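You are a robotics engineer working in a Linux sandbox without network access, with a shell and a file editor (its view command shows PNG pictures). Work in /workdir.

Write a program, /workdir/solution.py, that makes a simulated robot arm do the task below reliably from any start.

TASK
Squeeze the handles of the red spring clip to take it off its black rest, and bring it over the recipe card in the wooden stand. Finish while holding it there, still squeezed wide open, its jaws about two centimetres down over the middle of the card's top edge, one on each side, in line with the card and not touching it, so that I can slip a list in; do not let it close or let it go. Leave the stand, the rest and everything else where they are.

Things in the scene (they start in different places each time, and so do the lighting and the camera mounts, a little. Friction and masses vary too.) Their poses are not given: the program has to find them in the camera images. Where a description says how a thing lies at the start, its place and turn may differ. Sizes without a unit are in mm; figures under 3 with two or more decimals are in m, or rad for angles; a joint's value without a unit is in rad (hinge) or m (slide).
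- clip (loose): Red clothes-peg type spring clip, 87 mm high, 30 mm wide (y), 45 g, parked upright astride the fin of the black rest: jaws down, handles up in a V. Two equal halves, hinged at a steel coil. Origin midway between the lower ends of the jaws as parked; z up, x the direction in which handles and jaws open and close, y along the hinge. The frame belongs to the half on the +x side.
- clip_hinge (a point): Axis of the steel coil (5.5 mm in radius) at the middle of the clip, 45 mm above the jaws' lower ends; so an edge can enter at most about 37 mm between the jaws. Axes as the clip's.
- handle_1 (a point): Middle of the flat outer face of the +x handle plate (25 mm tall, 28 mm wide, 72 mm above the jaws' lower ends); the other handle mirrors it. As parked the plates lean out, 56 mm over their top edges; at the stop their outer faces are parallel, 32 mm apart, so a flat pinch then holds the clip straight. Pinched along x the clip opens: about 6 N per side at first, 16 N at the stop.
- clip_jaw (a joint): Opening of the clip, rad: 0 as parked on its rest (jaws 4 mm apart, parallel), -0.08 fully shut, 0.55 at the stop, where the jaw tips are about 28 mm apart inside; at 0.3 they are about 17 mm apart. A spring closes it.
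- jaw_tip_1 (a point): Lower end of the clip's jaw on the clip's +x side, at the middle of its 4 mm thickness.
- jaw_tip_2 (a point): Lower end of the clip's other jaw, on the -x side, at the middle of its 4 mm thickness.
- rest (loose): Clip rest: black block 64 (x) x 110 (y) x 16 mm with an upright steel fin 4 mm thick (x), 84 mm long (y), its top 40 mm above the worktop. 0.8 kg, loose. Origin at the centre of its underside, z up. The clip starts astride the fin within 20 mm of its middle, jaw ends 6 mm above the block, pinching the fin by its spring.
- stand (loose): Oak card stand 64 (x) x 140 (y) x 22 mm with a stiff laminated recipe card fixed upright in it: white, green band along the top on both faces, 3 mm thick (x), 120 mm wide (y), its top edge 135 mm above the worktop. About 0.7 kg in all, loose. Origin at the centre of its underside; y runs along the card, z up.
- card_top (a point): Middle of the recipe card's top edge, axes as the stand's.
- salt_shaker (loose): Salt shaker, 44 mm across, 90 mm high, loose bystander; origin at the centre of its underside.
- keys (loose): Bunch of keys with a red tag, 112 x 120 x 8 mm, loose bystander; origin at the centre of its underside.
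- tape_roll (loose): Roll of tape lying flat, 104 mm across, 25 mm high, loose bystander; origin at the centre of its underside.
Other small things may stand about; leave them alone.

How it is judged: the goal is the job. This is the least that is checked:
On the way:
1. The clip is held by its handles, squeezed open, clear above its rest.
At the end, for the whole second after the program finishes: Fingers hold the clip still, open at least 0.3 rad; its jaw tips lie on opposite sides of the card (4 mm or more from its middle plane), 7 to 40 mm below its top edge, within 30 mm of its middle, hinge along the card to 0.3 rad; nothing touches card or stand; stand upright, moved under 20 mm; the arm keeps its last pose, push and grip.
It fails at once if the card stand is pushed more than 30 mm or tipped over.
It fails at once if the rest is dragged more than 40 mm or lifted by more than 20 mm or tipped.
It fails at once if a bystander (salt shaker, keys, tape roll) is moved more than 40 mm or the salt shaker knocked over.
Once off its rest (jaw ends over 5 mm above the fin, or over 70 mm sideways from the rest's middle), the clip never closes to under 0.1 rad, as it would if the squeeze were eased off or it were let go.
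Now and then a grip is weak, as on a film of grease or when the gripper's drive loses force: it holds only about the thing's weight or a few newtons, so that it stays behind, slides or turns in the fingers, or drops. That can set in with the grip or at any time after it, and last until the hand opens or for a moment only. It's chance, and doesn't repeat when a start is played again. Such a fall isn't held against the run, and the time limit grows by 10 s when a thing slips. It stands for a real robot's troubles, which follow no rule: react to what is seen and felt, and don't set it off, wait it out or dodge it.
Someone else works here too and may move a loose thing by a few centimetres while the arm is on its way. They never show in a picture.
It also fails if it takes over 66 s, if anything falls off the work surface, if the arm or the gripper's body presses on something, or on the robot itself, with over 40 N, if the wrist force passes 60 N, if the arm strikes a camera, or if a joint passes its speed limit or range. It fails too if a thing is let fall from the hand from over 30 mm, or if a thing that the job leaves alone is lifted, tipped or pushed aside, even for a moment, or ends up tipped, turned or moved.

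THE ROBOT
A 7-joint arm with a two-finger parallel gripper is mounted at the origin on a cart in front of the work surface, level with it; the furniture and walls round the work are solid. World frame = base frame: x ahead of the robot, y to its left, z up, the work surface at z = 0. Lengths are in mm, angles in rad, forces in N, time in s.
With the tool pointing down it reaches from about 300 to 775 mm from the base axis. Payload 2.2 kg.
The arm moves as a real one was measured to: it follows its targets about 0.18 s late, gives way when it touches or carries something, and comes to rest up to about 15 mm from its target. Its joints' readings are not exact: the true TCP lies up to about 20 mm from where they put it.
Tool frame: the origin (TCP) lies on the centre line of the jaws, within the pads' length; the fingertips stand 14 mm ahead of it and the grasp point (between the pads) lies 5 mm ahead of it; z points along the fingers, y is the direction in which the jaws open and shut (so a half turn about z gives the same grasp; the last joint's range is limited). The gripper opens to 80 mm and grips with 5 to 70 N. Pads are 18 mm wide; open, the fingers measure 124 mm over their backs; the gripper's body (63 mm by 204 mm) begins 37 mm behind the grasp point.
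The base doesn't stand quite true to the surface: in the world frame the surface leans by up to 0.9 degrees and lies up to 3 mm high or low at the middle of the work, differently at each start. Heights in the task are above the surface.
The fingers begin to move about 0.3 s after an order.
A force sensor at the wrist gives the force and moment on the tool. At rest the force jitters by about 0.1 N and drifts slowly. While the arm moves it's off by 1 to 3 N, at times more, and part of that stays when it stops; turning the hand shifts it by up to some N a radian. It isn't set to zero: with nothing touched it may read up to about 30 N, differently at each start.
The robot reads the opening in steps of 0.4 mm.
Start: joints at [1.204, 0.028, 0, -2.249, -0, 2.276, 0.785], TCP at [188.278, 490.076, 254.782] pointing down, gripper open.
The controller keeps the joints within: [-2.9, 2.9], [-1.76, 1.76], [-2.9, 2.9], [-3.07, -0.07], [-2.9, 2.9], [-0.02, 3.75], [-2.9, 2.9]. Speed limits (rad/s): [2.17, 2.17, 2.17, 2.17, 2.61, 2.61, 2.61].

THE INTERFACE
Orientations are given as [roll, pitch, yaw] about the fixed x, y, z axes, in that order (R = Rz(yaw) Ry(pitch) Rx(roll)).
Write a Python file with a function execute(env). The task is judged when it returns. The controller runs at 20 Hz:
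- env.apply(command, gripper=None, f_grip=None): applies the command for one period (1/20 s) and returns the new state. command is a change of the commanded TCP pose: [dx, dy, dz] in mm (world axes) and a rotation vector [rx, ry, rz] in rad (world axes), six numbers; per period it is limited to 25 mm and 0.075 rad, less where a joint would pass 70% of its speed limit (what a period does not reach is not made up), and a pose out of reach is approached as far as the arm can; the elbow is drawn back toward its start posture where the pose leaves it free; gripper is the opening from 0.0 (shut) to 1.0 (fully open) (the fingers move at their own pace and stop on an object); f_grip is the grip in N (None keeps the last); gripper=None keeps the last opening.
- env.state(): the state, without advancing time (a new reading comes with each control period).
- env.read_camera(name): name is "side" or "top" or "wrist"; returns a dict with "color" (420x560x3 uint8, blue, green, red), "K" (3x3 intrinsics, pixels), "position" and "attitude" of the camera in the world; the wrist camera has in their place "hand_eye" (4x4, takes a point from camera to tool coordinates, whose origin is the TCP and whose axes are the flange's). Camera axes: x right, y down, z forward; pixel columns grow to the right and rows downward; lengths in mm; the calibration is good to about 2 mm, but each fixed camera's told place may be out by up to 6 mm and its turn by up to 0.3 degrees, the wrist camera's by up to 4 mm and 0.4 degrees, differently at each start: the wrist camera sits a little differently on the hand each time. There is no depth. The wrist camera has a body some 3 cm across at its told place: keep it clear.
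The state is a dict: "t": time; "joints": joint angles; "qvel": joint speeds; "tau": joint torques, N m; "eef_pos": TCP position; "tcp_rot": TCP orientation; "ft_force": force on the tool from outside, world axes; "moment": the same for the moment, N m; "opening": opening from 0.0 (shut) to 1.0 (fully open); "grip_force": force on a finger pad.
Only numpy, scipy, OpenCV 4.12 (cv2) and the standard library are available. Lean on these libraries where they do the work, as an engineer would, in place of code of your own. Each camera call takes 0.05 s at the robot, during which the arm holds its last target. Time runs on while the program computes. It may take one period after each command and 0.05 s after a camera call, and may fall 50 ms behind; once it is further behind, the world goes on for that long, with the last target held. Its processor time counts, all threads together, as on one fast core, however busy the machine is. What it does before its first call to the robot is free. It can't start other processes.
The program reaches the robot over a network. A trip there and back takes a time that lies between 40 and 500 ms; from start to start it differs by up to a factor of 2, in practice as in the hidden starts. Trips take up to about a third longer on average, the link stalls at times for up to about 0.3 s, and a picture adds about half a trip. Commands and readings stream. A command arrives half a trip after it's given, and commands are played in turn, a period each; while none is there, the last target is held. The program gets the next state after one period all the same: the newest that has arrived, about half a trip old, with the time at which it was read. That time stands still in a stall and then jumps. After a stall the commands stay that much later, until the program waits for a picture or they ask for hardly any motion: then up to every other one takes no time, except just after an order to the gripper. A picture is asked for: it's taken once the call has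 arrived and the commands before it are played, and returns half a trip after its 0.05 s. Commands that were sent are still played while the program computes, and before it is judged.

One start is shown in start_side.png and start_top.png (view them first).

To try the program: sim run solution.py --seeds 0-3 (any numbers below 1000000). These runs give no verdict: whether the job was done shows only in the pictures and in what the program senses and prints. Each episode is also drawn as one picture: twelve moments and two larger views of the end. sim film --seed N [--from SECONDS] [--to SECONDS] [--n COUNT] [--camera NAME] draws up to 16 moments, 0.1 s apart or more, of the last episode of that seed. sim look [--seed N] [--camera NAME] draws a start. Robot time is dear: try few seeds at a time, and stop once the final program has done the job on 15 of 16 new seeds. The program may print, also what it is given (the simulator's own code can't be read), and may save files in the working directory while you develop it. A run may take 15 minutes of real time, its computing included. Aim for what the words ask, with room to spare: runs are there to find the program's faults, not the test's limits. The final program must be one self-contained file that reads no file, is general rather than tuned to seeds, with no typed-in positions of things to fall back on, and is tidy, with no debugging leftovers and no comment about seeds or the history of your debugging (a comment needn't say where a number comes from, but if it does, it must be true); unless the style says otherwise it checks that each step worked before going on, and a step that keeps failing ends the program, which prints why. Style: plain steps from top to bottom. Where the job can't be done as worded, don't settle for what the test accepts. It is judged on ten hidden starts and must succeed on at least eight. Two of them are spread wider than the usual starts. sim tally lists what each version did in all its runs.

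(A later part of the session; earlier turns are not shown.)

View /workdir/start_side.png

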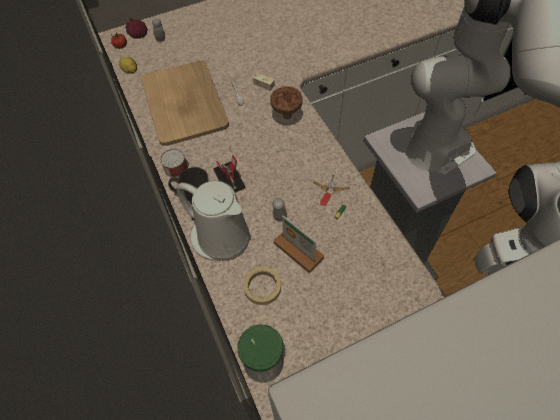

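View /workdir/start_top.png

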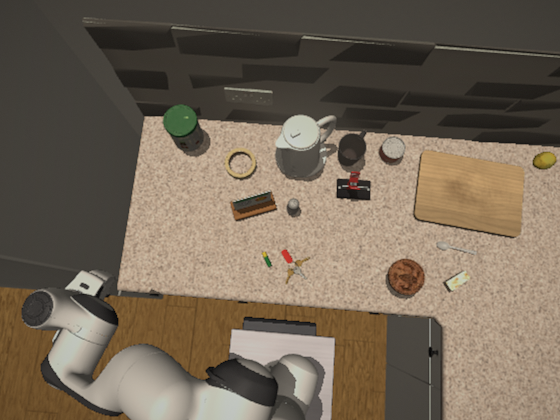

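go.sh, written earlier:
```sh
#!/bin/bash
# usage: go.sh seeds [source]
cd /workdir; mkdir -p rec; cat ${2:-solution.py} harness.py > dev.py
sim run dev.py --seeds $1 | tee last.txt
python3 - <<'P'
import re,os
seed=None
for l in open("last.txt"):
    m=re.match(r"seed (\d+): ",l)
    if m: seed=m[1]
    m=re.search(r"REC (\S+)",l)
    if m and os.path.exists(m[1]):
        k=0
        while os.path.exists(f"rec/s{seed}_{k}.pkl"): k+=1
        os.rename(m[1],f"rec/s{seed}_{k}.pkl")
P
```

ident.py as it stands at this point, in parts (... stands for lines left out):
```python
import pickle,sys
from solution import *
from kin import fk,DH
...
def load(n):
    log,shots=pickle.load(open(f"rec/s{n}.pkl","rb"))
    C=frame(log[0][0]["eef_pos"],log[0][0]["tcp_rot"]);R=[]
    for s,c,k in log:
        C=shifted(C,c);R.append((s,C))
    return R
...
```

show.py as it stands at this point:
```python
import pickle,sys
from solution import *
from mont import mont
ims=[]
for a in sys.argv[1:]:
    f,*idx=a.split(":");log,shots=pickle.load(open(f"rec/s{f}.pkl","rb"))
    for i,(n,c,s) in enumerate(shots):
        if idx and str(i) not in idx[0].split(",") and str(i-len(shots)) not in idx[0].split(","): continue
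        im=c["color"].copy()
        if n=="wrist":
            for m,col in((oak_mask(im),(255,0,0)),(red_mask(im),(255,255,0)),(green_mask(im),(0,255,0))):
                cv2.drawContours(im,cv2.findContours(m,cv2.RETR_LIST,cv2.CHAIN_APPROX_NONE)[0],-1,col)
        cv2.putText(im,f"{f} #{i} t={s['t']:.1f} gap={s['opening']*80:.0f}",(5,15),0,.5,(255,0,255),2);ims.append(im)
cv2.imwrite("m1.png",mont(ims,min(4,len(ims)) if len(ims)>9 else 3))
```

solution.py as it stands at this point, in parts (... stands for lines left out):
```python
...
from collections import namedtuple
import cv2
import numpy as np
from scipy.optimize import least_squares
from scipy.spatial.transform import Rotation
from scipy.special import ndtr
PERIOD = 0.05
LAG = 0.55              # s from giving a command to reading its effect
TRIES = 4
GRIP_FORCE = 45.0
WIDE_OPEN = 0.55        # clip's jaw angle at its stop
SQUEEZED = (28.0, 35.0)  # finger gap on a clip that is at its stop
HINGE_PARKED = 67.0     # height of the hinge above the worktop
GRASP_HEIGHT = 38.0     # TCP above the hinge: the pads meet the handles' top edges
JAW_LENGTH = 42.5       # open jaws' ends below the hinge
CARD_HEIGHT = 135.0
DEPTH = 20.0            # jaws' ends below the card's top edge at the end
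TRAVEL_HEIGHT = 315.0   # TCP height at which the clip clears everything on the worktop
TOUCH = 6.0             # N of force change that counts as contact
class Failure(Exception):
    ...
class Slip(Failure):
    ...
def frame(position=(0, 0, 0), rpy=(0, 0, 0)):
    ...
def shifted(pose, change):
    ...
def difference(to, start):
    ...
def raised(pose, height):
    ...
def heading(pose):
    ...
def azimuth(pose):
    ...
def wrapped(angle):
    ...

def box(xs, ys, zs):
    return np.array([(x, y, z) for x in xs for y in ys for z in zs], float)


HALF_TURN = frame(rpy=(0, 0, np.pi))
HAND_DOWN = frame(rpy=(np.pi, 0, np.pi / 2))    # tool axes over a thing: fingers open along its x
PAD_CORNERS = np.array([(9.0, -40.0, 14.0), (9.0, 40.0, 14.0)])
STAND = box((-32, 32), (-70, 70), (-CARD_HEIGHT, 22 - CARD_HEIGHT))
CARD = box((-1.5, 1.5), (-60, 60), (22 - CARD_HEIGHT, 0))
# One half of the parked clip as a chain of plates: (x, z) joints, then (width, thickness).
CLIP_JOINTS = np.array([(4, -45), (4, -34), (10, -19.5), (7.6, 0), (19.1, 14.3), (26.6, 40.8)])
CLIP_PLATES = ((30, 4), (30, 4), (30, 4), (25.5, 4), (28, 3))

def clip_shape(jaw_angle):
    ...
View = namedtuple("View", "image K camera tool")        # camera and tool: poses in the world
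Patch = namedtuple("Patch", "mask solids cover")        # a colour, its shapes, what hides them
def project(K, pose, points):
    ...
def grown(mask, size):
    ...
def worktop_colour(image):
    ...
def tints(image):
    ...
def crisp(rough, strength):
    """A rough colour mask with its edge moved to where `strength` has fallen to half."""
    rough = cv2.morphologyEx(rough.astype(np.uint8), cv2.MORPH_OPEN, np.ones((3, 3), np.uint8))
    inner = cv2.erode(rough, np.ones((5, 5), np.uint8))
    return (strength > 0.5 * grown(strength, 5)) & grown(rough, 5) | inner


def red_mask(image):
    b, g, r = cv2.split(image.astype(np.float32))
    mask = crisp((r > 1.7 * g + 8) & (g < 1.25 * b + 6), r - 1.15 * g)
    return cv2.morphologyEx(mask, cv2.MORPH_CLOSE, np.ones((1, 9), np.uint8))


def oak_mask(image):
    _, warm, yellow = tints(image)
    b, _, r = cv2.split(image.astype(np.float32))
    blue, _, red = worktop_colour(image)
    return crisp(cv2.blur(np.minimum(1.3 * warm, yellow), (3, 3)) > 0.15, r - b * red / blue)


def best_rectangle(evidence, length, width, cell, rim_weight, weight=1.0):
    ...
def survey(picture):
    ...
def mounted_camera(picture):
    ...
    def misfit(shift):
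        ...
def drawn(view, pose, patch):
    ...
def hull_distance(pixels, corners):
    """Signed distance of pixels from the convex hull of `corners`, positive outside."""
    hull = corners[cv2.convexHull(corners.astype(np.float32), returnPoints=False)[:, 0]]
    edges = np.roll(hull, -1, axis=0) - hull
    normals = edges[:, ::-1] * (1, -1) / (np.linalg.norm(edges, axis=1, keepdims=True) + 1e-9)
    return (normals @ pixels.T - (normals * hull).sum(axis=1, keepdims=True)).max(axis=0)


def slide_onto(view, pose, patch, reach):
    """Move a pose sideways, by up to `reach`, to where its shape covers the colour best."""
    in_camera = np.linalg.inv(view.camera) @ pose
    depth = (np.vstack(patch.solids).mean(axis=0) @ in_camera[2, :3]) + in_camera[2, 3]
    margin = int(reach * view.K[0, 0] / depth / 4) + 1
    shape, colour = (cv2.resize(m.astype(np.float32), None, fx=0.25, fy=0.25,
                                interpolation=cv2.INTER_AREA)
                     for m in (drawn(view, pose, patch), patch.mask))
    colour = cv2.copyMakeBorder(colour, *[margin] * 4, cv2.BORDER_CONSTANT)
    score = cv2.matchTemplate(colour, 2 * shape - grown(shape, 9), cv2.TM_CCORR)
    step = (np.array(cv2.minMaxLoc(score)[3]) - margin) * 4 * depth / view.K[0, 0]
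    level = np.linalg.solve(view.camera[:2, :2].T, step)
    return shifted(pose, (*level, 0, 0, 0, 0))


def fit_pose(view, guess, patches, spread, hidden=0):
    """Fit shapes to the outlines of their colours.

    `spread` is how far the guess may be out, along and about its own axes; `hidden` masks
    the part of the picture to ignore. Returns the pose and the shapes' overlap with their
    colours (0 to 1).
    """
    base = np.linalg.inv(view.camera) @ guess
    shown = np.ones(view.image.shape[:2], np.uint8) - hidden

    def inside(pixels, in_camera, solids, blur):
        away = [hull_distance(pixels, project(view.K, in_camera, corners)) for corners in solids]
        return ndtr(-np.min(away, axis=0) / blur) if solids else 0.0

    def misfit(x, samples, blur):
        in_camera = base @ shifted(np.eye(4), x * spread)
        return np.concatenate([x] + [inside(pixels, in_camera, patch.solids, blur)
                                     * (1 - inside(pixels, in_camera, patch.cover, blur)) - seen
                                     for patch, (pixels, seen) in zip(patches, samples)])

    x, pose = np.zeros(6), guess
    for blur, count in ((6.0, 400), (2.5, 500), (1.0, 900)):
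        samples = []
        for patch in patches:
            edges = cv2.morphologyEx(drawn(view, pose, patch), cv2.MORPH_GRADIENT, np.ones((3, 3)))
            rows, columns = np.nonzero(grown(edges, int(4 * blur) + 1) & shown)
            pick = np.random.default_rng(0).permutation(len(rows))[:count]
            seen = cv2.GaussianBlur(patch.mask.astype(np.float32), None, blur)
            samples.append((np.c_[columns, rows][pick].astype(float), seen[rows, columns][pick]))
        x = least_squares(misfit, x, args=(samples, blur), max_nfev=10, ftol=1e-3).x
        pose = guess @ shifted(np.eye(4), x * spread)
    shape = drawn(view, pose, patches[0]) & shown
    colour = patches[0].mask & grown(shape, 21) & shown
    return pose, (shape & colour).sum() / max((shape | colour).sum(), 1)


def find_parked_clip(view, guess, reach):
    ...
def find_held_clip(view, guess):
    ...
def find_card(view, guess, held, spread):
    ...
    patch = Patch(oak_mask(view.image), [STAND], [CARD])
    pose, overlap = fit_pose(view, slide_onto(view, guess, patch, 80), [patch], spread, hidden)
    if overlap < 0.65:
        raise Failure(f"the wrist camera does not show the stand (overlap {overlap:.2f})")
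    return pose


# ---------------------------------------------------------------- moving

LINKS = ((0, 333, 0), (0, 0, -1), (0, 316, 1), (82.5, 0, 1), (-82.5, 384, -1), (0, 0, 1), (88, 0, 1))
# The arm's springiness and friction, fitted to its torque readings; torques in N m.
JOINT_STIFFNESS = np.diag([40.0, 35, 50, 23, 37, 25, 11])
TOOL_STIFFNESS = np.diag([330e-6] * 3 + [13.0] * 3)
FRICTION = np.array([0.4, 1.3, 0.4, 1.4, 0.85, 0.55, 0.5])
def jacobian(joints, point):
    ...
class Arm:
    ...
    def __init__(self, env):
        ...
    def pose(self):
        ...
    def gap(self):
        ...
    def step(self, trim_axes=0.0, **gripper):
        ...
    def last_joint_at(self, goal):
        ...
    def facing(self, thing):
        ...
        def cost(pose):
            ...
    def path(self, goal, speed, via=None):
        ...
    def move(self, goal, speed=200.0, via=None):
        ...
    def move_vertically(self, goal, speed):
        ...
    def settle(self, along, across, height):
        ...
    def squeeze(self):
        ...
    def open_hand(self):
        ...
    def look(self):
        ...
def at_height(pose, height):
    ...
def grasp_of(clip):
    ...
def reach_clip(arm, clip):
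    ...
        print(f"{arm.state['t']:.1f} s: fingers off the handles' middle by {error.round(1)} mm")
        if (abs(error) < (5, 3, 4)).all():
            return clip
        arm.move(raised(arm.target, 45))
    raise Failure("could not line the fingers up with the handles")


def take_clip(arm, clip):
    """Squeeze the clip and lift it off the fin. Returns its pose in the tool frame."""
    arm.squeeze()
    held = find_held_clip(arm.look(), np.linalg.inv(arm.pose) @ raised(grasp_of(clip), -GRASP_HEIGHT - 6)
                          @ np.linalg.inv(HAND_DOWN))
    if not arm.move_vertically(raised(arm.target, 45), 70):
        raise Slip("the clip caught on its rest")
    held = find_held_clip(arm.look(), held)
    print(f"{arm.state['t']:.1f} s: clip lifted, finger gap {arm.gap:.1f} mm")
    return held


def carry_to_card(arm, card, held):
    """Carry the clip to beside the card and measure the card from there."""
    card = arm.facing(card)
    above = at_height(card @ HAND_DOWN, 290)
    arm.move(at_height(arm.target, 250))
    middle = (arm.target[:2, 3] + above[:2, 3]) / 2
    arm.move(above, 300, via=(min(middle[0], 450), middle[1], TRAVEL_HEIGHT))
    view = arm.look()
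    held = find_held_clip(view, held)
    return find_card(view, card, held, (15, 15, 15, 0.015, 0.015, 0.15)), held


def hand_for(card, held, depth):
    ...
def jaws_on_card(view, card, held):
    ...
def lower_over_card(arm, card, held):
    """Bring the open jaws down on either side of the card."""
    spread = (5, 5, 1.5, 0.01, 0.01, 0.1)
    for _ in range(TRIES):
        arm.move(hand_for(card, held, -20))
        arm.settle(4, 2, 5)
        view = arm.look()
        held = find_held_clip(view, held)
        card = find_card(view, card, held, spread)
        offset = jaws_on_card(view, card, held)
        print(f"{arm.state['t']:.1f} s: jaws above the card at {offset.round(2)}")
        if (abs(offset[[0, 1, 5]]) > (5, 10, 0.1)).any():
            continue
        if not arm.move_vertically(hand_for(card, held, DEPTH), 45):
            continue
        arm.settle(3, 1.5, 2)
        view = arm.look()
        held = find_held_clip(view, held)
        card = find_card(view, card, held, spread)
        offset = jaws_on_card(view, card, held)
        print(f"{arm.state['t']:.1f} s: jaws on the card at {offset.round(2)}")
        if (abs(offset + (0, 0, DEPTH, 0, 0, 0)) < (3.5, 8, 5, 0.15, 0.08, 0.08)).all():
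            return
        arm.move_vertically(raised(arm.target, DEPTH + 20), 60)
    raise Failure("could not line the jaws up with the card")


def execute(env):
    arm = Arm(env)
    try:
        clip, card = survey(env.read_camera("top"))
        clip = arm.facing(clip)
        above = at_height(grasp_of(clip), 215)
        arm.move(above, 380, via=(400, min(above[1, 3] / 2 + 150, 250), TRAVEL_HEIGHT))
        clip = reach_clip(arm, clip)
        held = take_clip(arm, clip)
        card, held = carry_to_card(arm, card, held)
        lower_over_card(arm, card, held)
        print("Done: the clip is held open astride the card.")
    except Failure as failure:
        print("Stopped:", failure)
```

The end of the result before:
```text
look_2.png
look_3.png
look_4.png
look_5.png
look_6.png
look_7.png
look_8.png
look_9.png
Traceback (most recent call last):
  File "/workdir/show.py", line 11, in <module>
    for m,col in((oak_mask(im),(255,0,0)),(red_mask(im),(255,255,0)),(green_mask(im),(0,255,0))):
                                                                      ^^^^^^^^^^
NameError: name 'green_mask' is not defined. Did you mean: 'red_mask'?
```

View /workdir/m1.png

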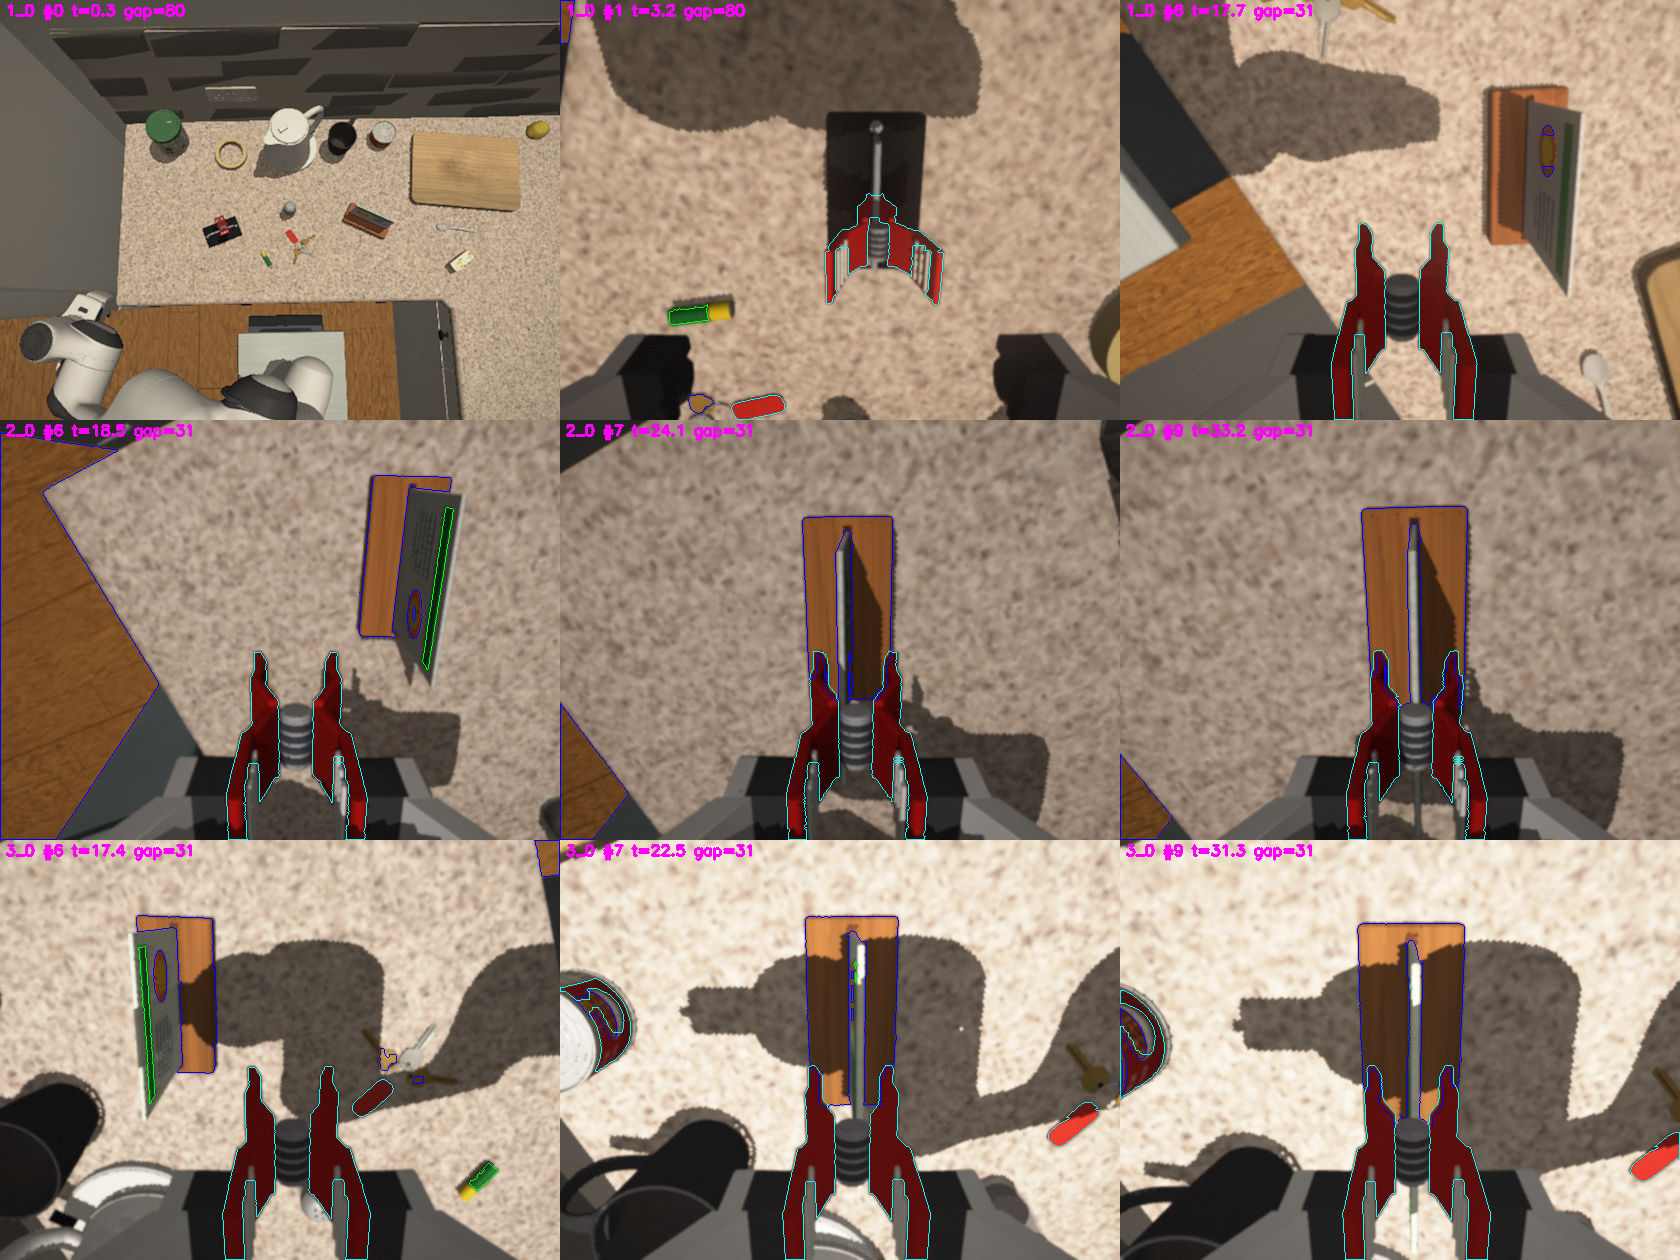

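```bash
cd /workdir; sed -i 's/,(green_mask(im),(0,255,0)))/)/' show.py; python3 show.py 9_0:4,5,6,7,8 1_1:6,8 23_0:2,6,8 25_0:2,6,8 30_0:6,8 32_0:8
cat > rp.py <<'E'
import pickle,sys,glob
import solution as S
from solution import *
np.set_printoptions(precision=2,suppress=True,linewidth=200)
def P(T): return np.r_[T[:3,3],Rotation.from_matrix(T[:3,:3]).as_euler("xyz")]
fp=S.fit_pose;last=[0]
def f2(*a,**k):
    r=fp(*a,**k);last[0]=r[1];return r
S.fit_pose=f2
for n in sys.argv[1:]:
    log,shots=pickle.load(open(f"rec/s{n}.pkl","rb"));clip,card=survey(shots[0][1]);he=mounted_camera(shots[1][1]);h=np.linalg.inv(HAND_DOWN)@frame((0,0,-43));nh=0
    print("==",n,P(clip),P(card),(he-shots[1][1]["hand_eye"])[:3,3])
    for i,(c,p,s) in enumerate(shots):
        if c!="wrist": continue
        T=frame(s["eef_pos"],s["tcp_rot"]);v=View(p["color"],p["K"],T@he,T)
        try:
            if s["opening"]>.6: clip=find_parked_clip(v,clip,80);print(i,"parked",P(clip),"%.2f"%last[0])
            else:
                h=find_held_clip(v,h);print(i,"held",difference(h,np.linalg.inv(HAND_DOWN)),"%.2f"%last[0],end=" ")
                if np.linalg.norm(T[:2,3]-card[:2,3])<90:
                    card=find_card(v,card,h,(15,15,15,.015,.015,.15));print("card",P(card),"%.2f"%last[0],end="")
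                print()
        except Failure as e: print(i,e)
E
python3 rp.py 9_0 1_1 23_0 25_0 30_0 32_0
```

View /workdir/m1.png

```text
== 9_0 [580.   370.    67.     0.     0.     0.92] [ 556.   -218.    135.      0.      0.      0.26] [ 0.79 -2.62  1.52]
1 parked [588.38 370.82  69.95   0.    -0.01   0.97] 0.65
2 parked [587.18 370.62  73.     0.01  -0.01   0.98] 0.66
3 parked [586.03 370.98  73.58  -0.    -0.01   0.98] 0.78
4 held [ 1.05  0.12 43.6   0.   -0.02 -0.  ] 0.85 
5 held [ 0.88  0.18 43.8   0.   -0.02 -0.  ] 0.82 
6 held [-2.5   0.28 44.5   0.   -0.13 -0.  ] 0.63 card [ 558.18 -230.19  137.55   -0.01   -0.01    0.31] 0.95
7 held [ 0.5   0.02 44.22  0.01 -0.02 -0.  ] 0.71 card [ 558.22 -228.9   134.92   -0.01    0.      0.3 ] 0.95
8 held [ 0.5  -0.   44.09  0.01 -0.01 -0.  ] 0.68 card [ 558.7  -230.08  136.11    0.      0.      0.3 ] 0.97
== 1_1 [452.   214.    67.     0.     0.     0.39] [ 472.   -234.    135.      0.      0.     -0.52] [2.17 1.48 1.3 ]
1 parked [473.3  197.85  71.67   0.01  -0.01   0.38] 0.71
2 parked [472.14 197.55  73.99   0.01  -0.01   0.37] 0.74
3 parked [471.51 197.79  74.15   0.01  -0.01   0.38] 0.83
4 held [-0.64 -0.23 43.77  0.01 -0.02  0.  ] 0.84 
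5 held [-0.68 -0.18 44.07  0.01 -0.01 -0.  ] 0.84 
6 held [-0.83 -0.2  44.14  0.01 -0.01 -0.  ] 0.84 card [ 490.39 -257.08  137.72   -0.01   -0.01   -0.44] 0.95
7 held [-0.64 -0.18 44.08  0.01 -0.01 -0.  ] 0.85 card [ 489.05 -256.42  139.98   -0.01   -0.02   -0.44] 0.95
8 held [-0.5  -0.21 44.05  0.01 -0.01  0.  ] 0.84 card [ 488.66 -256.65  137.9    -0.     -0.01   -0.45] 0.94
== 23_0 [ 596.   -198.     67.      0.      0.     -1.31] [660.   142.   135.     0.     0.    -1.57] [ 1.39 -1.54  3.84]
1 parked [ 607.67 -201.13   78.17    0.03   -0.03   -1.29] 0.70
2 parked [ 607.59 -200.61   79.71    0.03   -0.03   -1.29] 0.73
3 parked [ 607.53 -200.22   81.2     0.03   -0.04   -1.28] 0.80
4 held [-2.47 -1.72 43.39  0.04 -0.02 -0.  ] 0.85 
5 held [-2.56 -1.76 43.48  0.05 -0.01 -0.01] 0.84 
6 held [-2.45 -1.66 43.62  0.05 -0.01 -0.01] 0.85 card [673.72 136.45 143.31   0.    -0.01  -1.57] 0.94
7 held [-2.34 -1.63 43.59  0.05 -0.01 -0.01] 0.84 card [668.13 139.4  143.75   0.03  -0.02  -1.58] 0.95
8 held [-2.04 -1.66 43.5   0.05 -0.   -0.01] 0.85 card [668.62 140.17 142.92   0.02  -0.02  -1.58] 0.95
== 25_0 [ 396.   -234.     67.      0.      0.      0.26] [468.   210.   135.     0.     0.     1.05] [ 5.28  2.85 -2.83]
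1 parked [ 409.31 -240.61   77.6    -0.03   -0.01    0.22] 0.69
2 parked [ 408.02 -239.91   79.59   -0.04   -0.01    0.23] 0.72
3 parked [ 407.37 -239.36   79.82   -0.05   -0.01    0.23] 0.84
4 held [-2.55  1.56 44.    0.01 -0.01  0.  ] 0.84 
5 held [-2.76  1.55 44.15  0.01 -0.01  0.  ] 0.83 
6 held [-3.11  1.44 44.56  0.01 -0.01  0.  ] 0.82 card [490.83 205.49 141.35  -0.01  -0.     1.01] 0.96
7 held [-2.89  1.49 44.58  0.01 -0.    0.  ] 0.83 card [488.73 204.13 141.58  -0.01  -0.02   1.01] 0.98
8 held [-2.74  1.48 44.53  0.01 -0.    0.  ] 0.83 card [485.32 208.06 139.67  -0.03  -0.01   1.02] 0.96
== 30_0 [ 476.   -314.     67.      0.      0.     -0.65] [664.   198.   135.     0.     0.     1.44] [ 3.05 -1.39 -0.59]
1 parked [ 495.83 -320.28   72.23    0.01   -0.03   -0.66] 0.67
2 parked [ 494.69 -320.73   76.16    0.01   -0.03   -0.66] 0.72
3 parked [ 494.5  -320.51   75.39    0.02   -0.04   -0.67] 0.79
4 held [ 0.66 -1.09 44.89  0.03 -0.01 -0.  ] 0.85 
5 held [ 0.67 -1.14 45.09  0.03 -0.    0.  ] 0.84 
6 held [ 0.64 -1.07 45.38  0.03  0.    0.  ] 0.83 card [688.3  190.88 135.09  -0.     0.01   1.49] 0.95
7 held [ 0.96 -1.18 45.21  0.04  0.01  0.  ] 0.83 card [682.17 194.68 137.76  -0.03   0.03   1.48] 0.95
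8 held [ 1.1  -1.2  45.13  0.04  0.01  0.  ] 0.84 card [682.22 196.41 136.79  -0.03   0.02   1.48] 0.94
== 32_0 [656.   170.    67.     0.     0.    -0.65] [568.   -90.   135.     0.     0.     1.44] [ 0.39 -0.8   2.1 ]
1 parked [663.15 147.88  74.59   0.03  -0.02  -0.66] 0.68
2 parked [662.64 148.26  77.16   0.03  -0.03  -0.65] 0.72
3 parked [662.9  148.88  79.03   0.04  -0.03  -0.65] 0.78
4 held [-1.53 -0.85 42.42  0.02 -0.01  0.  ] 0.83 
5 held [-1.68 -0.85 42.67  0.02 -0.01 -0.  ] 0.82 
6 held [-1.64 -0.73 42.45  0.02 -0.01 -0.01] 0.82 card [ 572.16 -110.78  140.65   -0.01    0.01    1.42] 0.93
7 held [-1.67 -0.67 43.1   0.02 -0.01 -0.01] 0.82 card [ 570.63 -109.64  141.78   -0.02    0.02    1.41] 0.95
8 held [-1.37 -0.77 42.79  0.02  0.   -0.  ] 0.83 card [ 571.47 -108.76  139.28   -0.02    0.02    1.42] 0.95
```

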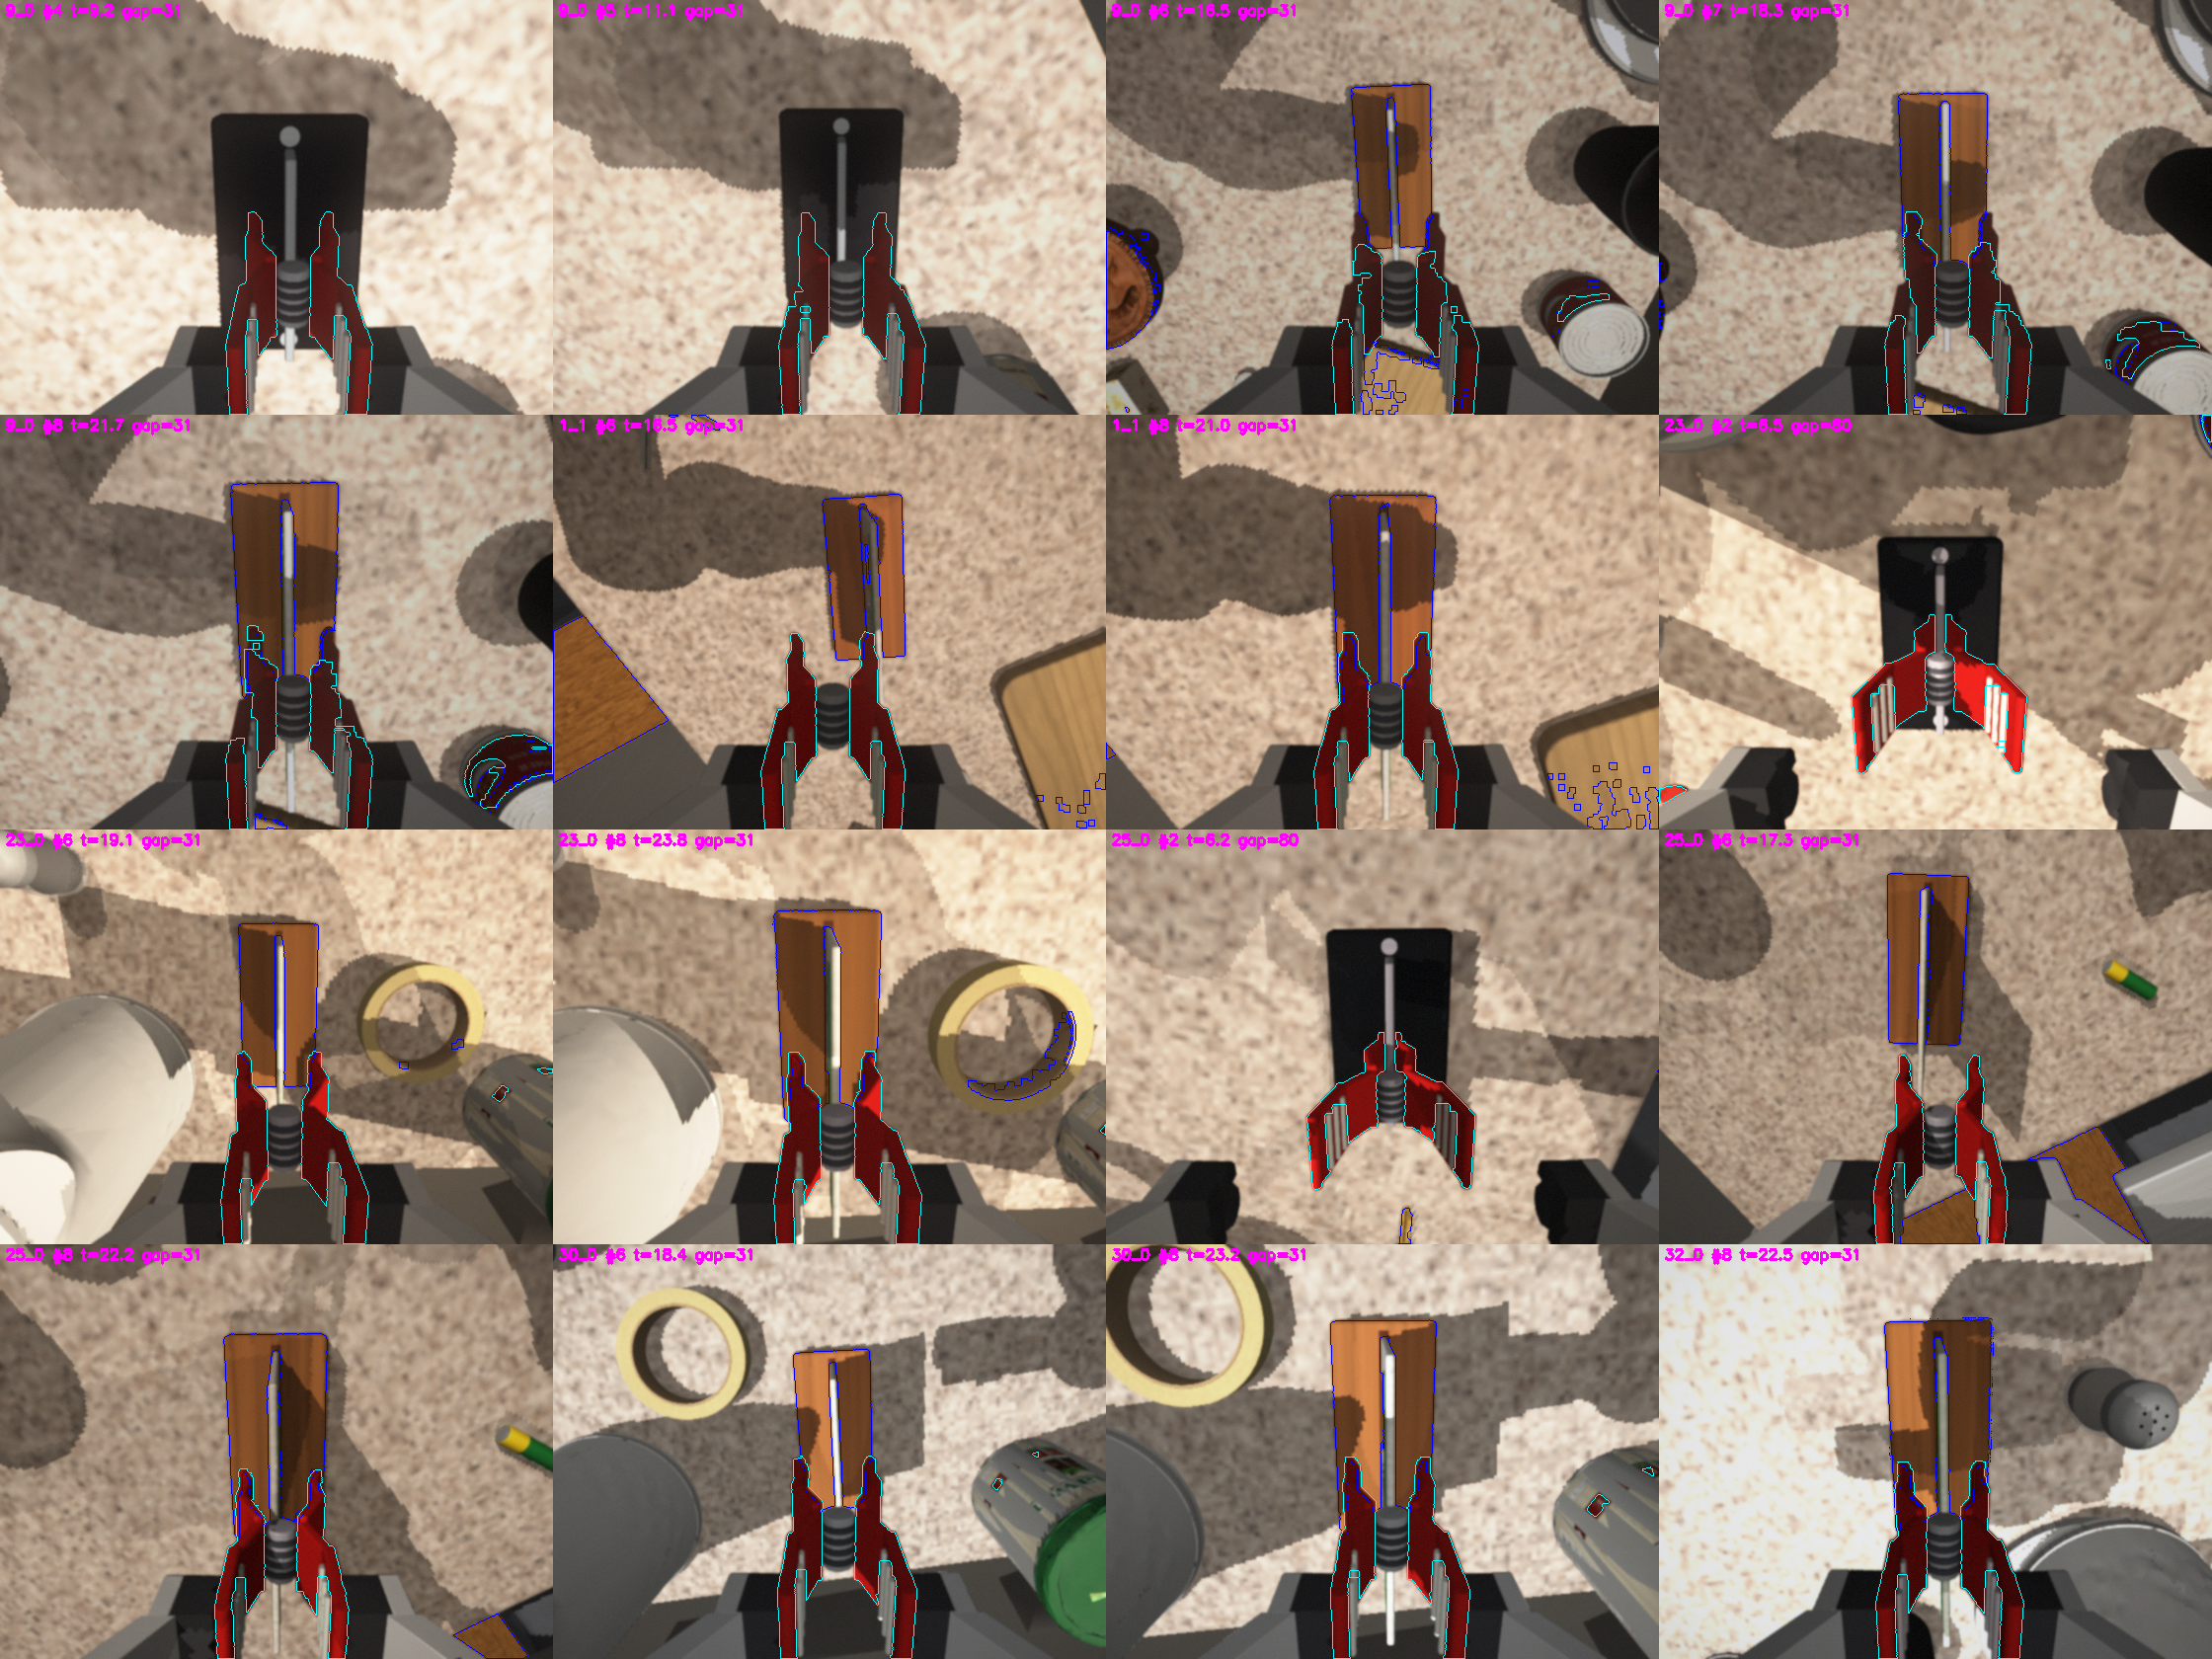

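```bash
cd /workdir; cat > a6.py <<'E'
import pickle,glob
from solution import *
np.set_printoptions(precision=0,suppress=True,linewidth=200)
for f in sorted(glob.glob("rec/s*.pkl")):
    log,shots=pickle.load(open(f,"rb"));g=np.array([(s["t"],s["opening"]*80,s["grip_force"]) for s,c,k in log]);i=np.argmax(g[:,2]>40)
    print(f,"%.1f %.1f %.1f"%(g[i+2:,1].min(),g[i+2:,1].max(),g[i+2:,2].min()),end=" ")
    he=mounted_camera(shots[1][1]);v=View(shots[5][1]["color"],shots[5][1]["K"],he,np.eye(4));h=find_held_clip(v,np.linalg.inv(HAND_DOWN)@frame((0,0,-43)))
    m=cv2.erode(drawn(v,h,Patch(None,clip_shape(.55),[])),np.ones((5,5)));m[270:]=0
    im=shots[-1][1]["color"];px=im[m>0];px=px[np.argsort(px[:,2])];o=im[:200][cv2.erode(oak_mask(im),np.ones((5,5)))[:200]>0];o=o[np.argsort(o[:,2])]
    print(px[:len(px)//3].mean(0),px[-len(px)//8:].mean(0),"oak",o[:len(o)//8].mean(0),o[-len(o)//8:].mean(0),"top",worktop_colour(im))
E
python3 a6.py
```

```text
rec/s0_0.pkl 31.0 31.0 44.8 [10. 11. 84.] [ 14.  15. 121.] oak [ 47.  86. 142.] [ 59. 107. 174.] top [152. 169. 187.]
rec/s1_0.pkl 31.0 31.0 44.8 [19. 23. 89.] [ 39.  47. 104.] oak [31. 54. 89.] [ 64. 112. 183.] top [158. 185. 213.]
rec/s1_1.pkl 31.0 31.0 45.0 [14. 18. 81.] [21. 27. 95.] oak [26. 45. 79.] [ 51.  87. 148.] top [153. 179. 207.]
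rec/s23_0.pkl 31.3 31.3 44.0 [11. 13. 81.] [ 23.  28. 199.] oak [27. 51. 85.] [ 52. 104. 173.] top [173. 202. 227.]
rec/s25_0.pkl 31.0 31.0 45.0 [ 8. 11. 82.] [ 14.  17. 150.] oak [16. 32. 54.] [ 43.  84. 141.] top [133. 154. 175.]
rec/s2_0.pkl 31.0 31.0 44.7 [ 5.  7. 56.] [ 9. 10. 95.] oak [17. 34. 58.] [ 43.  87. 144.] top [126. 143. 162.]
rec/s30_0.pkl 31.0 31.0 44.8 [ 9. 11. 75.] [12. 14. 98.] oak [33. 58. 96.] [ 77. 137. 215.] top [173. 195. 213.]
rec/s32_0.pkl 31.0 31.0 44.8 [ 5.  7. 56.] [ 9. 11. 80.] oak [24. 45. 75.] [ 65. 121. 193.] top [209. 223. 227.]
rec/s3_0.pkl 31.0 31.0 45.0 [11. 13. 88.] [15. 17. 94.] oak [24. 42. 67.] [ 81. 150. 225.] top [209. 229. 241.]
rec/s9_0.pkl 31.0 31.0 45.0 [22. 27. 56.] [24. 29. 74.] oak [28. 46. 71.] [ 51.  92. 147.] top [154. 173. 192.]
```

```bash
cd /workdir; python3 - <<'E'
s=open("solution.py").read()
a=s.index("def red_mask");b=s.index("def oak_mask")
s=s[:a]+'''def red_mask(image):
    b, g, r = cv2.split(cv2.GaussianBlur(image.astype(np.float32), (3, 3), 0.7))
    warm, yellow = r - g, np.maximum(g - b, 0)
    mask = crisp((warm > 2.5 * yellow + 8) & (r > 1.3 * g), warm - 1.3 * yellow)
    return cv2.morphologyEx(mask, cv2.MORPH_CLOSE, np.ones((1, 9), np.uint8))


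'''+s[b:]
a=s.index("def fit_pose");b=s.index("# ---------------------------------------------------------------- moving")
s=s[:a]+'''def fit_pose(view, guess, patch, spread, hidden=0):
    """Fit a shape to the outline of its colour, from coarse to fine.

    `spread` is how far the guess may be out, along and about its own axes; `hidden` masks
    the part of the picture to ignore. Returns the pose and the overlap of shape and colour.
    """
    base = np.linalg.inv(view.camera) @ guess
    shown = np.ones_like(patch.mask) - hidden

    def inside(pixels, in_camera, solids, blur):
        away = [hull_distance(pixels, project(view.K, in_camera, corners)) for corners in solids]
        return ndtr(-np.min(away, axis=0) / blur) if solids else 0.0

    def misfit(x, pixels, seen, blur):
        in_camera = base @ shifted(np.eye(4), x * spread)
        covered = inside(pixels, in_camera, patch.cover, blur)
        return np.r_[x, inside(pixels, in_camera, patch.solids, blur) * (1 - covered) - seen]

    x, pose = np.zeros(6), guess
    for blur, count in ((6.0, 400), (2.5, 500), (1.0, 900)):
        edges = cv2.morphologyEx(drawn(view, pose, patch), cv2.MORPH_GRADIENT, np.ones((3, 3)))
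        near = np.argwhere(grown(edges, int(4 * blur) + 1) & shown)
        rows, columns = near[np.random.default_rng(0).permutation(len(near))[:count]].T
        seen = cv2.GaussianBlur(patch.mask.astype(np.float32), None, blur)[rows, columns]
        x = least_squares(misfit, x, args=(np.c_[columns, rows], seen, blur),
                          max_nfev=10, ftol=1e-3).x
        pose = guess @ shifted(np.eye(4), x * spread)
    shape = drawn(view, pose, patch) & shown
    colour = patch.mask & grown(shape, 21) & shown
    return pose, (shape & colour).sum() / max((shape | colour).sum(), 1)


def best_fit(view, guesses, patch, spread, good, hidden=0):
    """Fit from one guess after another until the overlap is good; returns the best fit."""
    best = None, -1.0
    for guess in guesses:
        best = max(best, fit_pose(view, guess, patch, spread, hidden), key=lambda fit: fit[1])
        if best[1] > good:
            break
    return best


def find_parked_clip(view, guess):
    patch = Patch(red_mask(view.image), clip_shape(0.0), [])
    guesses = (slide_onto(view, guess @ frame(rpy=(0, 0, turn)), patch) for turn in (0, 0.4, -0.4))
    pose, overlap = best_fit(view, guesses, patch, (10, 10, 10, 0.02, 0.02, 0.2), 0.65)
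    if overlap < 0.55:
        raise Failure(f"the wrist camera does not show the clip standing (overlap {overlap:.2f})")
    return pose


def find_held_clip(view, guess):
    """The squeezed clip's pose in the tool frame. It can only slide and turn between the pads."""
    patch = Patch(red_mask(view.image), clip_shape(WIDE_OPEN), [])
    guesses = (view.tool @ guess @ frame((0, along, -down))
               for along, down in ((0, 0), (0, 10), (8, 5), (-8, 5)))
    pose, overlap = best_fit(view, guesses, patch, (1, 6, 6, 0.15, 0.03, 0.01), 0.75)
    if overlap < 0.6:
        raise Slip(f"the clip is not in the fingers as it was (overlap {overlap:.2f})")
    return np.linalg.inv(view.tool) @ pose


def find_card(view, guess, held, spread):
    """The card's pose from the outline of the oak block and the gap the card leaves in it."""
    hidden = grown(drawn(view, view.tool @ held, Patch(None, clip_shape(WIDE_OPEN), [])), 9)
    hidden[310:] = 1
    patch = Patch(oak_mask(view.image), [STAND], [CARD])
    guesses = (slide_onto(view, guess @ frame(rpy=(0, 0, turn)), patch) for turn in (0, 0.3, -0.3))
    pose, overlap = best_fit(view, guesses, patch, spread, 0.88, hidden)
    if overlap < 0.7:
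        raise Failure(f"the wrist camera does not show the stand (overlap {overlap:.2f})")
    return pose


'''+s[b:]
s=s.replace('''def slide_onto(view, pose, patch, reach):
    """Move a pose sideways, by up to `reach`, to where''','''def slide_onto(view, pose, patch, reach=80.0):
    """Move a pose sideways, by up to `reach`, to where''')
s=s.replace("clip, 90)","clip)").replace("clip, 60)\n","clip)\n").replace("clip, 30)","clip)")
a=s.index("def take_clip");b=s.index("def carry_to_card")
s=s[:a]+'''def check_hold(view, held):
    """The clip's pose in the hand, and whether it has shifted since it was `held`."""
    now = find_held_clip(view, held)
    if now[2, 3] > GRASP_HEIGHT + 15 or abs(now[0, 3]) > 12:
        raise Slip("the clip has slid to the edge of the pads")
    change = difference(now, held)
    return now, np.linalg.norm(change[:3]) > 2.0 or np.linalg.norm(change[3:]) > 0.05


def take_clip(arm):
    """Squeeze the clip and lift it off the fin. Returns its pose in the tool frame."""
    arm.squeeze()
    held, _ = check_hold(arm.look(), HELD)
    if not arm.move_vertically(raised(arm.target, 40), 70):
        raise Slip("the clip caught on its rest")
    held, slid = check_hold(arm.look(), held)
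    if slid:
        raise Slip("the clip slid while it was lifted")
    print(f"{arm.state['t']:.1f} s: clip lifted, finger gap {arm.gap:.1f} mm")
    return held


'''+s[b:]
s=s.replace("PAD_CORNERS = np","HELD = np.linalg.inv(HAND_DOWN) @ frame((0, 0, -GRASP_HEIGHT - 6))  # squeezing draws it down\nPAD_CORNERS = np")
s=s.replace("held = find_held_clip(view, held)\n        card","held, _ = check_hold(view, held)\n        card").replace("    held = find_held_clip(view, held)\n    return","    held, _ = check_hold(view, held)\n    return")
a=s.index("def execute")
s=s[:a]+'''def execute(env):
    arm = Arm(env)
    try:
        clip, card = survey(env.read_camera("top"))
        clip = arm.facing(clip)
        above = at_height(grasp_of(clip), 215)
        arm.move(above, 380, via=(400, min(above[1, 3] / 2 + 150, 250), TRAVEL_HEIGHT))
        for _ in range(TRIES):
            clip = reach_clip(arm, clip)
            try:
                held = take_clip(arm)
                card, held = carry_to_card(arm, card, held)
                lower_over_card(arm, card, held)
                print("Done: the clip is held open astride the card.")
                return
            except Slip as slip:
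                print(f"{arm.state['t']:.1f} s: {slip}")
                arm.holding = False
                for i in range(4):
                    for j in range(8): arm.step()
                    arm.look(); print(arm.gap, arm.state["grip_force"])
                env.read_camera("top"); env.read_camera("side")
                raise
    except Failure as failure:
        print("Stopped:", failure)
'''
open("solution.py","w").write(s)
E
sed -i 's/clip,80)/clip)/' rp.py; python3 rp.py 9_0 1_1 23_0; ./go.sh 100-111 | grep -v -e REC -e drawn -e printed
```

```text
== 9_0 [580.   370.    67.     0.     0.     0.92] [ 556.   -218.    135.      0.      0.      0.26] [ 0.79 -2.62  1.52]
1 parked [588.01 371.12  71.21   0.    -0.01   0.98] 0.73
2 parked [586.95 370.76  73.45  -0.    -0.01   0.97] 0.78
3 parked [585.95 371.02  73.62  -0.    -0.01   0.98] 0.87
4 held [ 1.15  0.1  43.49  0.   -0.02 -0.  ] 0.86 
5 held [ 1.08  0.17 43.55  0.   -0.02 -0.  ] 0.86 
6 held [ 0.84  0.27 43.63 -0.   -0.02 -0.  ] 0.85 card [ 558.29 -230.41  137.44   -0.01   -0.01    0.31] 0.96
7 held [ 1.    0.2  43.59  0.   -0.02 -0.01] 0.85 card [ 558.74 -230.75  132.55    0.01    0.01    0.3 ] 0.95
8 held [ 1.02  0.17 43.63  0.   -0.02 -0.  ] 0.85 card [ 558.93 -231.02  135.98    0.01    0.01    0.3 ] 0.95
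== 1_1 [452.   214.    67.     0.     0.     0.39] [ 472.   -234.    135.      0.      0.     -0.52] [2.17 1.48 1.3 ]
1 parked [473.23 197.83  71.84   0.01  -0.01   0.37] 0.70
2 parked [472.15 197.5   73.79   0.02  -0.01   0.37] 0.81
3 parked [471.47 197.87  74.1    0.02  -0.01   0.37] 0.82
4 held [-0.35 -0.18 43.87  0.01 -0.02 -0.  ] 0.84 
5 held [-0.7  -0.2  43.81  0.01 -0.01 -0.  ] 0.84 
6 held [-0.9  -0.18 44.09  0.01 -0.02 -0.  ] 0.84 card [ 490.27 -257.26  137.65   -0.01   -0.01   -0.45] 0.94
7 held [-0.65 -0.22 44.04  0.01 -0.01 -0.  ] 0.84 card [ 489.08 -256.33  140.13   -0.01   -0.02   -0.44] 0.95
8 held [-0.47 -0.2  43.64  0.01 -0.01 -0.01] 0.84 card [ 489.15 -255.56  139.3    -0.01   -0.01   -0.44] 0.94
== 23_0 [ 596.   -198.     67.      0.      0.     -1.31] [660.   142.   135.     0.     0.    -1.57] [ 1.39 -1.54  3.84]
1 parked [ 607.52 -201.21   77.96    0.03   -0.03   -1.28] 0.71
2 parked [ 607.32 -200.78   79.53    0.03   -0.03   -1.29] 0.82
3 parked [ 607.7  -200.16   81.23    0.03   -0.04   -1.28] 0.80
4 held [-2.33 -1.73 43.3   0.04 -0.02 -0.  ] 0.85 
5 held [-2.5  -1.78 43.52  0.05 -0.01 -0.01] 0.85 
6 held [-2.55 -1.64 43.31  0.05 -0.02 -0.01] 0.84 card [673.93 136.45 143.41   0.    -0.    -1.57] 0.94
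7 held [-2.56 -1.6  43.36  0.05 -0.01 -0.01] 0.84 card [668.58 139.41 143.68   0.03  -0.03  -1.58] 0.95
8 held [-2.38 -1.64 43.41  0.05 -0.02 -0.01] 0.85 card [668.49 140.22 142.37   0.03  -0.02  -1.58] 0.95
seed 100: ran (28.37 s, 0.84 s of it while the program computed)
  peaks (forces smoothed over 0.04 s; joint_speed as a share of its limit): {'wrist_N': 2.07, 'joint_speed': 0.43}
    9.8 s: fingers off the handles' middle by [-2.4 -1.6  0.2] mm
    13.6 s: clip lifted, finger gap 31.0 mm
    24.1 s: jaws above the card at [-4.19 -1.55 19.77  0.01 -0.01 -0.  ]
    26.8 s: jaws on the card at [ -1.42   1.49 -19.64  -0.01   0.    -0.01]
    Done: the clip is held open astride the card.
seed 101: ran (23.68 s, 0.61 s of it while the program computed)
  peaks (forces smoothed over 0.04 s; joint_speed as a share of its limit): {'wrist_N': 1.74, 'joint_speed': 0.31}
    8.5 s: fingers off the handles' middle by [-0.6 -0.1 -0.8] mm
    12.5 s: clip lifted, finger gap 31.0 mm
    19.4 s: jaws above the card at [-3.49 -0.5  19.61 -0.01 -0.01 -0.02]
    22.1 s: jaws on the card at [  0.38   0.74 -18.48  -0.     0.     0.01]
    Done: the clip is held open astride the card.
seed 102: ran (25.26 s, 0.62 s of it while the program computed)
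  peaks (forces smoothed over 0.04 s; joint_speed as a share of its limit): {'wrist_N': 1.82, 'joint_speed': 0.35}
    9.3 s: fingers off the handles' middle by [ 0.  -0.2 -2.1] mm
    13.4 s: clip lifted, finger gap 31.0 mm
    21.0 s: jaws above the card at [ 4.49 -1.65 20.15  0.01  0.01 -0.01]
    23.7 s: jaws on the card at [  0.13  -2.74 -19.71  -0.01  -0.02   0.  ]
    Done: the clip is held open astride the card.
seed 103: ran (24.1 s, 0.82 s of it while the program computed)
  peaks (forces smoothed over 0.04 s; joint_speed as a share of its limit): {'wrist_N': 2.07, 'joint_speed': 0.31}
    8.5 s: fingers off the handles' middle by [-0.5 -0.3 -0.8] mm
    12.3 s: clip lifted, finger gap 31.0 mm
    19.9 s: jaws above the card at [ 0.45  3.78 20.91  0.    0.   -0.01]
    22.6 s: jaws on the card at [ -0.56   1.23 -19.76  -0.02   0.    -0.  ]
    Done: the clip is held open astride the card.
seed 104: ran (26.02 s, 0.6 s of it while the program computed)
  peaks (forces smoothed over 0.04 s; joint_speed as a share of its limit): {'wrist_N': 1.88, 'joint_speed': 0.35}
    9.9 s: fingers off the handles' middle by [-1.4 -2.4  2.6] mm
    14.0 s: clip lifted, finger gap 31.3 mm
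    21.6 s: jaws above the card at [ 2.87  0.2  20.4   0.   -0.   -0.01]
    24.5 s: jaws on the card at [ -0.02  -0.07 -19.82  -0.     0.    -0.01]
    Done: the clip is held open astride the card.
seed 105: ran (23.97 s, 0.59 s of it while the program computed)
  peaks (forces smoothed over 0.04 s; joint_speed as a share of its limit): {'wrist_N': 1.73, 'joint_speed': 0.33}
    9.3 s: fingers off the handles' middle by [-0.5 -0.1 -2.2] mm
    13.0 s: clip lifted, finger gap 31.3 mm
    19.7 s: jaws above the card at [ 0.32  2.35 19.6  -0.    0.01  0.  ]
    22.4 s: jaws on the card at [  1.05   3.72 -20.96  -0.01  -0.01  -0.01]
    Done: the clip is held open astride the card.
seed 106: ran (25.22 s, 0.76 s of it while the program computed)
  peaks (forces smoothed over 0.04 s; joint_speed as a share of its limit): {'wrist_N': 1.78, 'joint_speed': 0.31}
    9.8 s: fingers off the handles' middle by [ 1.3  0.4 -0.1] mm
    13.7 s: clip lifted, finger gap 31.0 mm
    20.9 s: jaws above the card at [-3.67  1.27 21.   -0.    0.01 -0.  ]
    23.7 s: jaws on the card at [ -1.22   0.08 -18.63  -0.    -0.     0.01]
    Done: the clip is held open astride the card.
seed 107: ran (23.6 s, 0.68 s of it while the program computed)
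  peaks (forces smoothed over 0.04 s; joint_speed as a share of its limit): {'wrist_N': 1.73, 'joint_speed': 0.36}
    9.3 s: fingers off the handles' middle by [-1.4 -0.1 -0.4] mm
    12.9 s: clip lifted, finger gap 31.0 mm
    19.5 s: jaws above the card at [-1.23  3.19 19.15  0.   -0.01 -0.  ]
    22.1 s: jaws on the card at [  0.53   0.73 -20.32  -0.02  -0.     0.  ]
    Done: the clip is held open astride the card.
seed 108: ran (24.8 s, 0.74 s of it while the program computed)
  peaks (forces smoothed over 0.04 s; joint_speed as a share of its limit): {'wrist_N': 1.77, 'joint_speed': 0.4}
    9.5 s: fingers off the handles' middle by [-0.5  0.2 -1.4] mm
    13.3 s: clip lifted, finger gap 31.0 mm
    20.6 s: jaws above the card at [-2.09 -4.5  19.58  0.01  0.01 -0.01]
    23.3 s: jaws on the card at [ -2.15  -0.89 -19.76   0.     0.    -0.01]
    Done: the clip is held open astride the card.
seed 109: ran (22.37 s, 0.85 s of it while the program computed)
  peaks (forces smoothed over 0.04 s; joint_speed as a share of its limit): {'wrist_N': 1.75, 'joint_speed': 0.24}
    8.0 s: fingers off the handles' middle by [-0.5 -0.3 -1.4] mm
    11.7 s: clip lifted, finger gap 31.0 mm
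    18.3 s: jaws above the card at [-1.36  2.13 19.01 -0.01  0.01 -0.  ]
    20.8 s: jaws on the card at [ -0.6    1.72 -21.63  -0.02  -0.    -0.01]
    Done: the clip is held open astride the card.
seed 110: ran (24.08 s, 0.77 s of it while the program computed)
  peaks (forces smoothed over 0.04 s; joint_speed as a share of its limit): {'wrist_N': 1.75, 'joint_speed': 0.56}
    8.2 s: fingers off the handles' middle by [ 0.6 -1.1 -0.1] mm
    12.1 s: clip lifted, finger gap 31.3 mm
    19.8 s: jaws above the card at [ 2.67 -0.26 19.8   0.   -0.    0.  ]
    22.6 s: jaws on the card at [ -0.74  -0.08 -20.1   -0.01   0.    -0.01]
    Done: the clip is held open astride the card.
seed 111: ran (23.86 s, 0.79 s of it while the program computed)
  peaks (forces smoothed over 0.04 s; joint_speed as a share of its limit): {'wrist_N': 1.67, 'joint_speed': 0.33}
    9.9 s: fingers off the handles' middle by [-0.4 -0.2 -0.7] mm
    13.6 s: clip lifted, finger gap 31.0 mm
    19.6 s: jaws above the card at [-3.76  1.53 19.51 -0.   -0.01 -0.  ]
    22.3 s: jaws on the card at [ -0.29   3.   -18.9   -0.    -0.    -0.  ]
    Done: the clip is held open astride the card.
12 run
```

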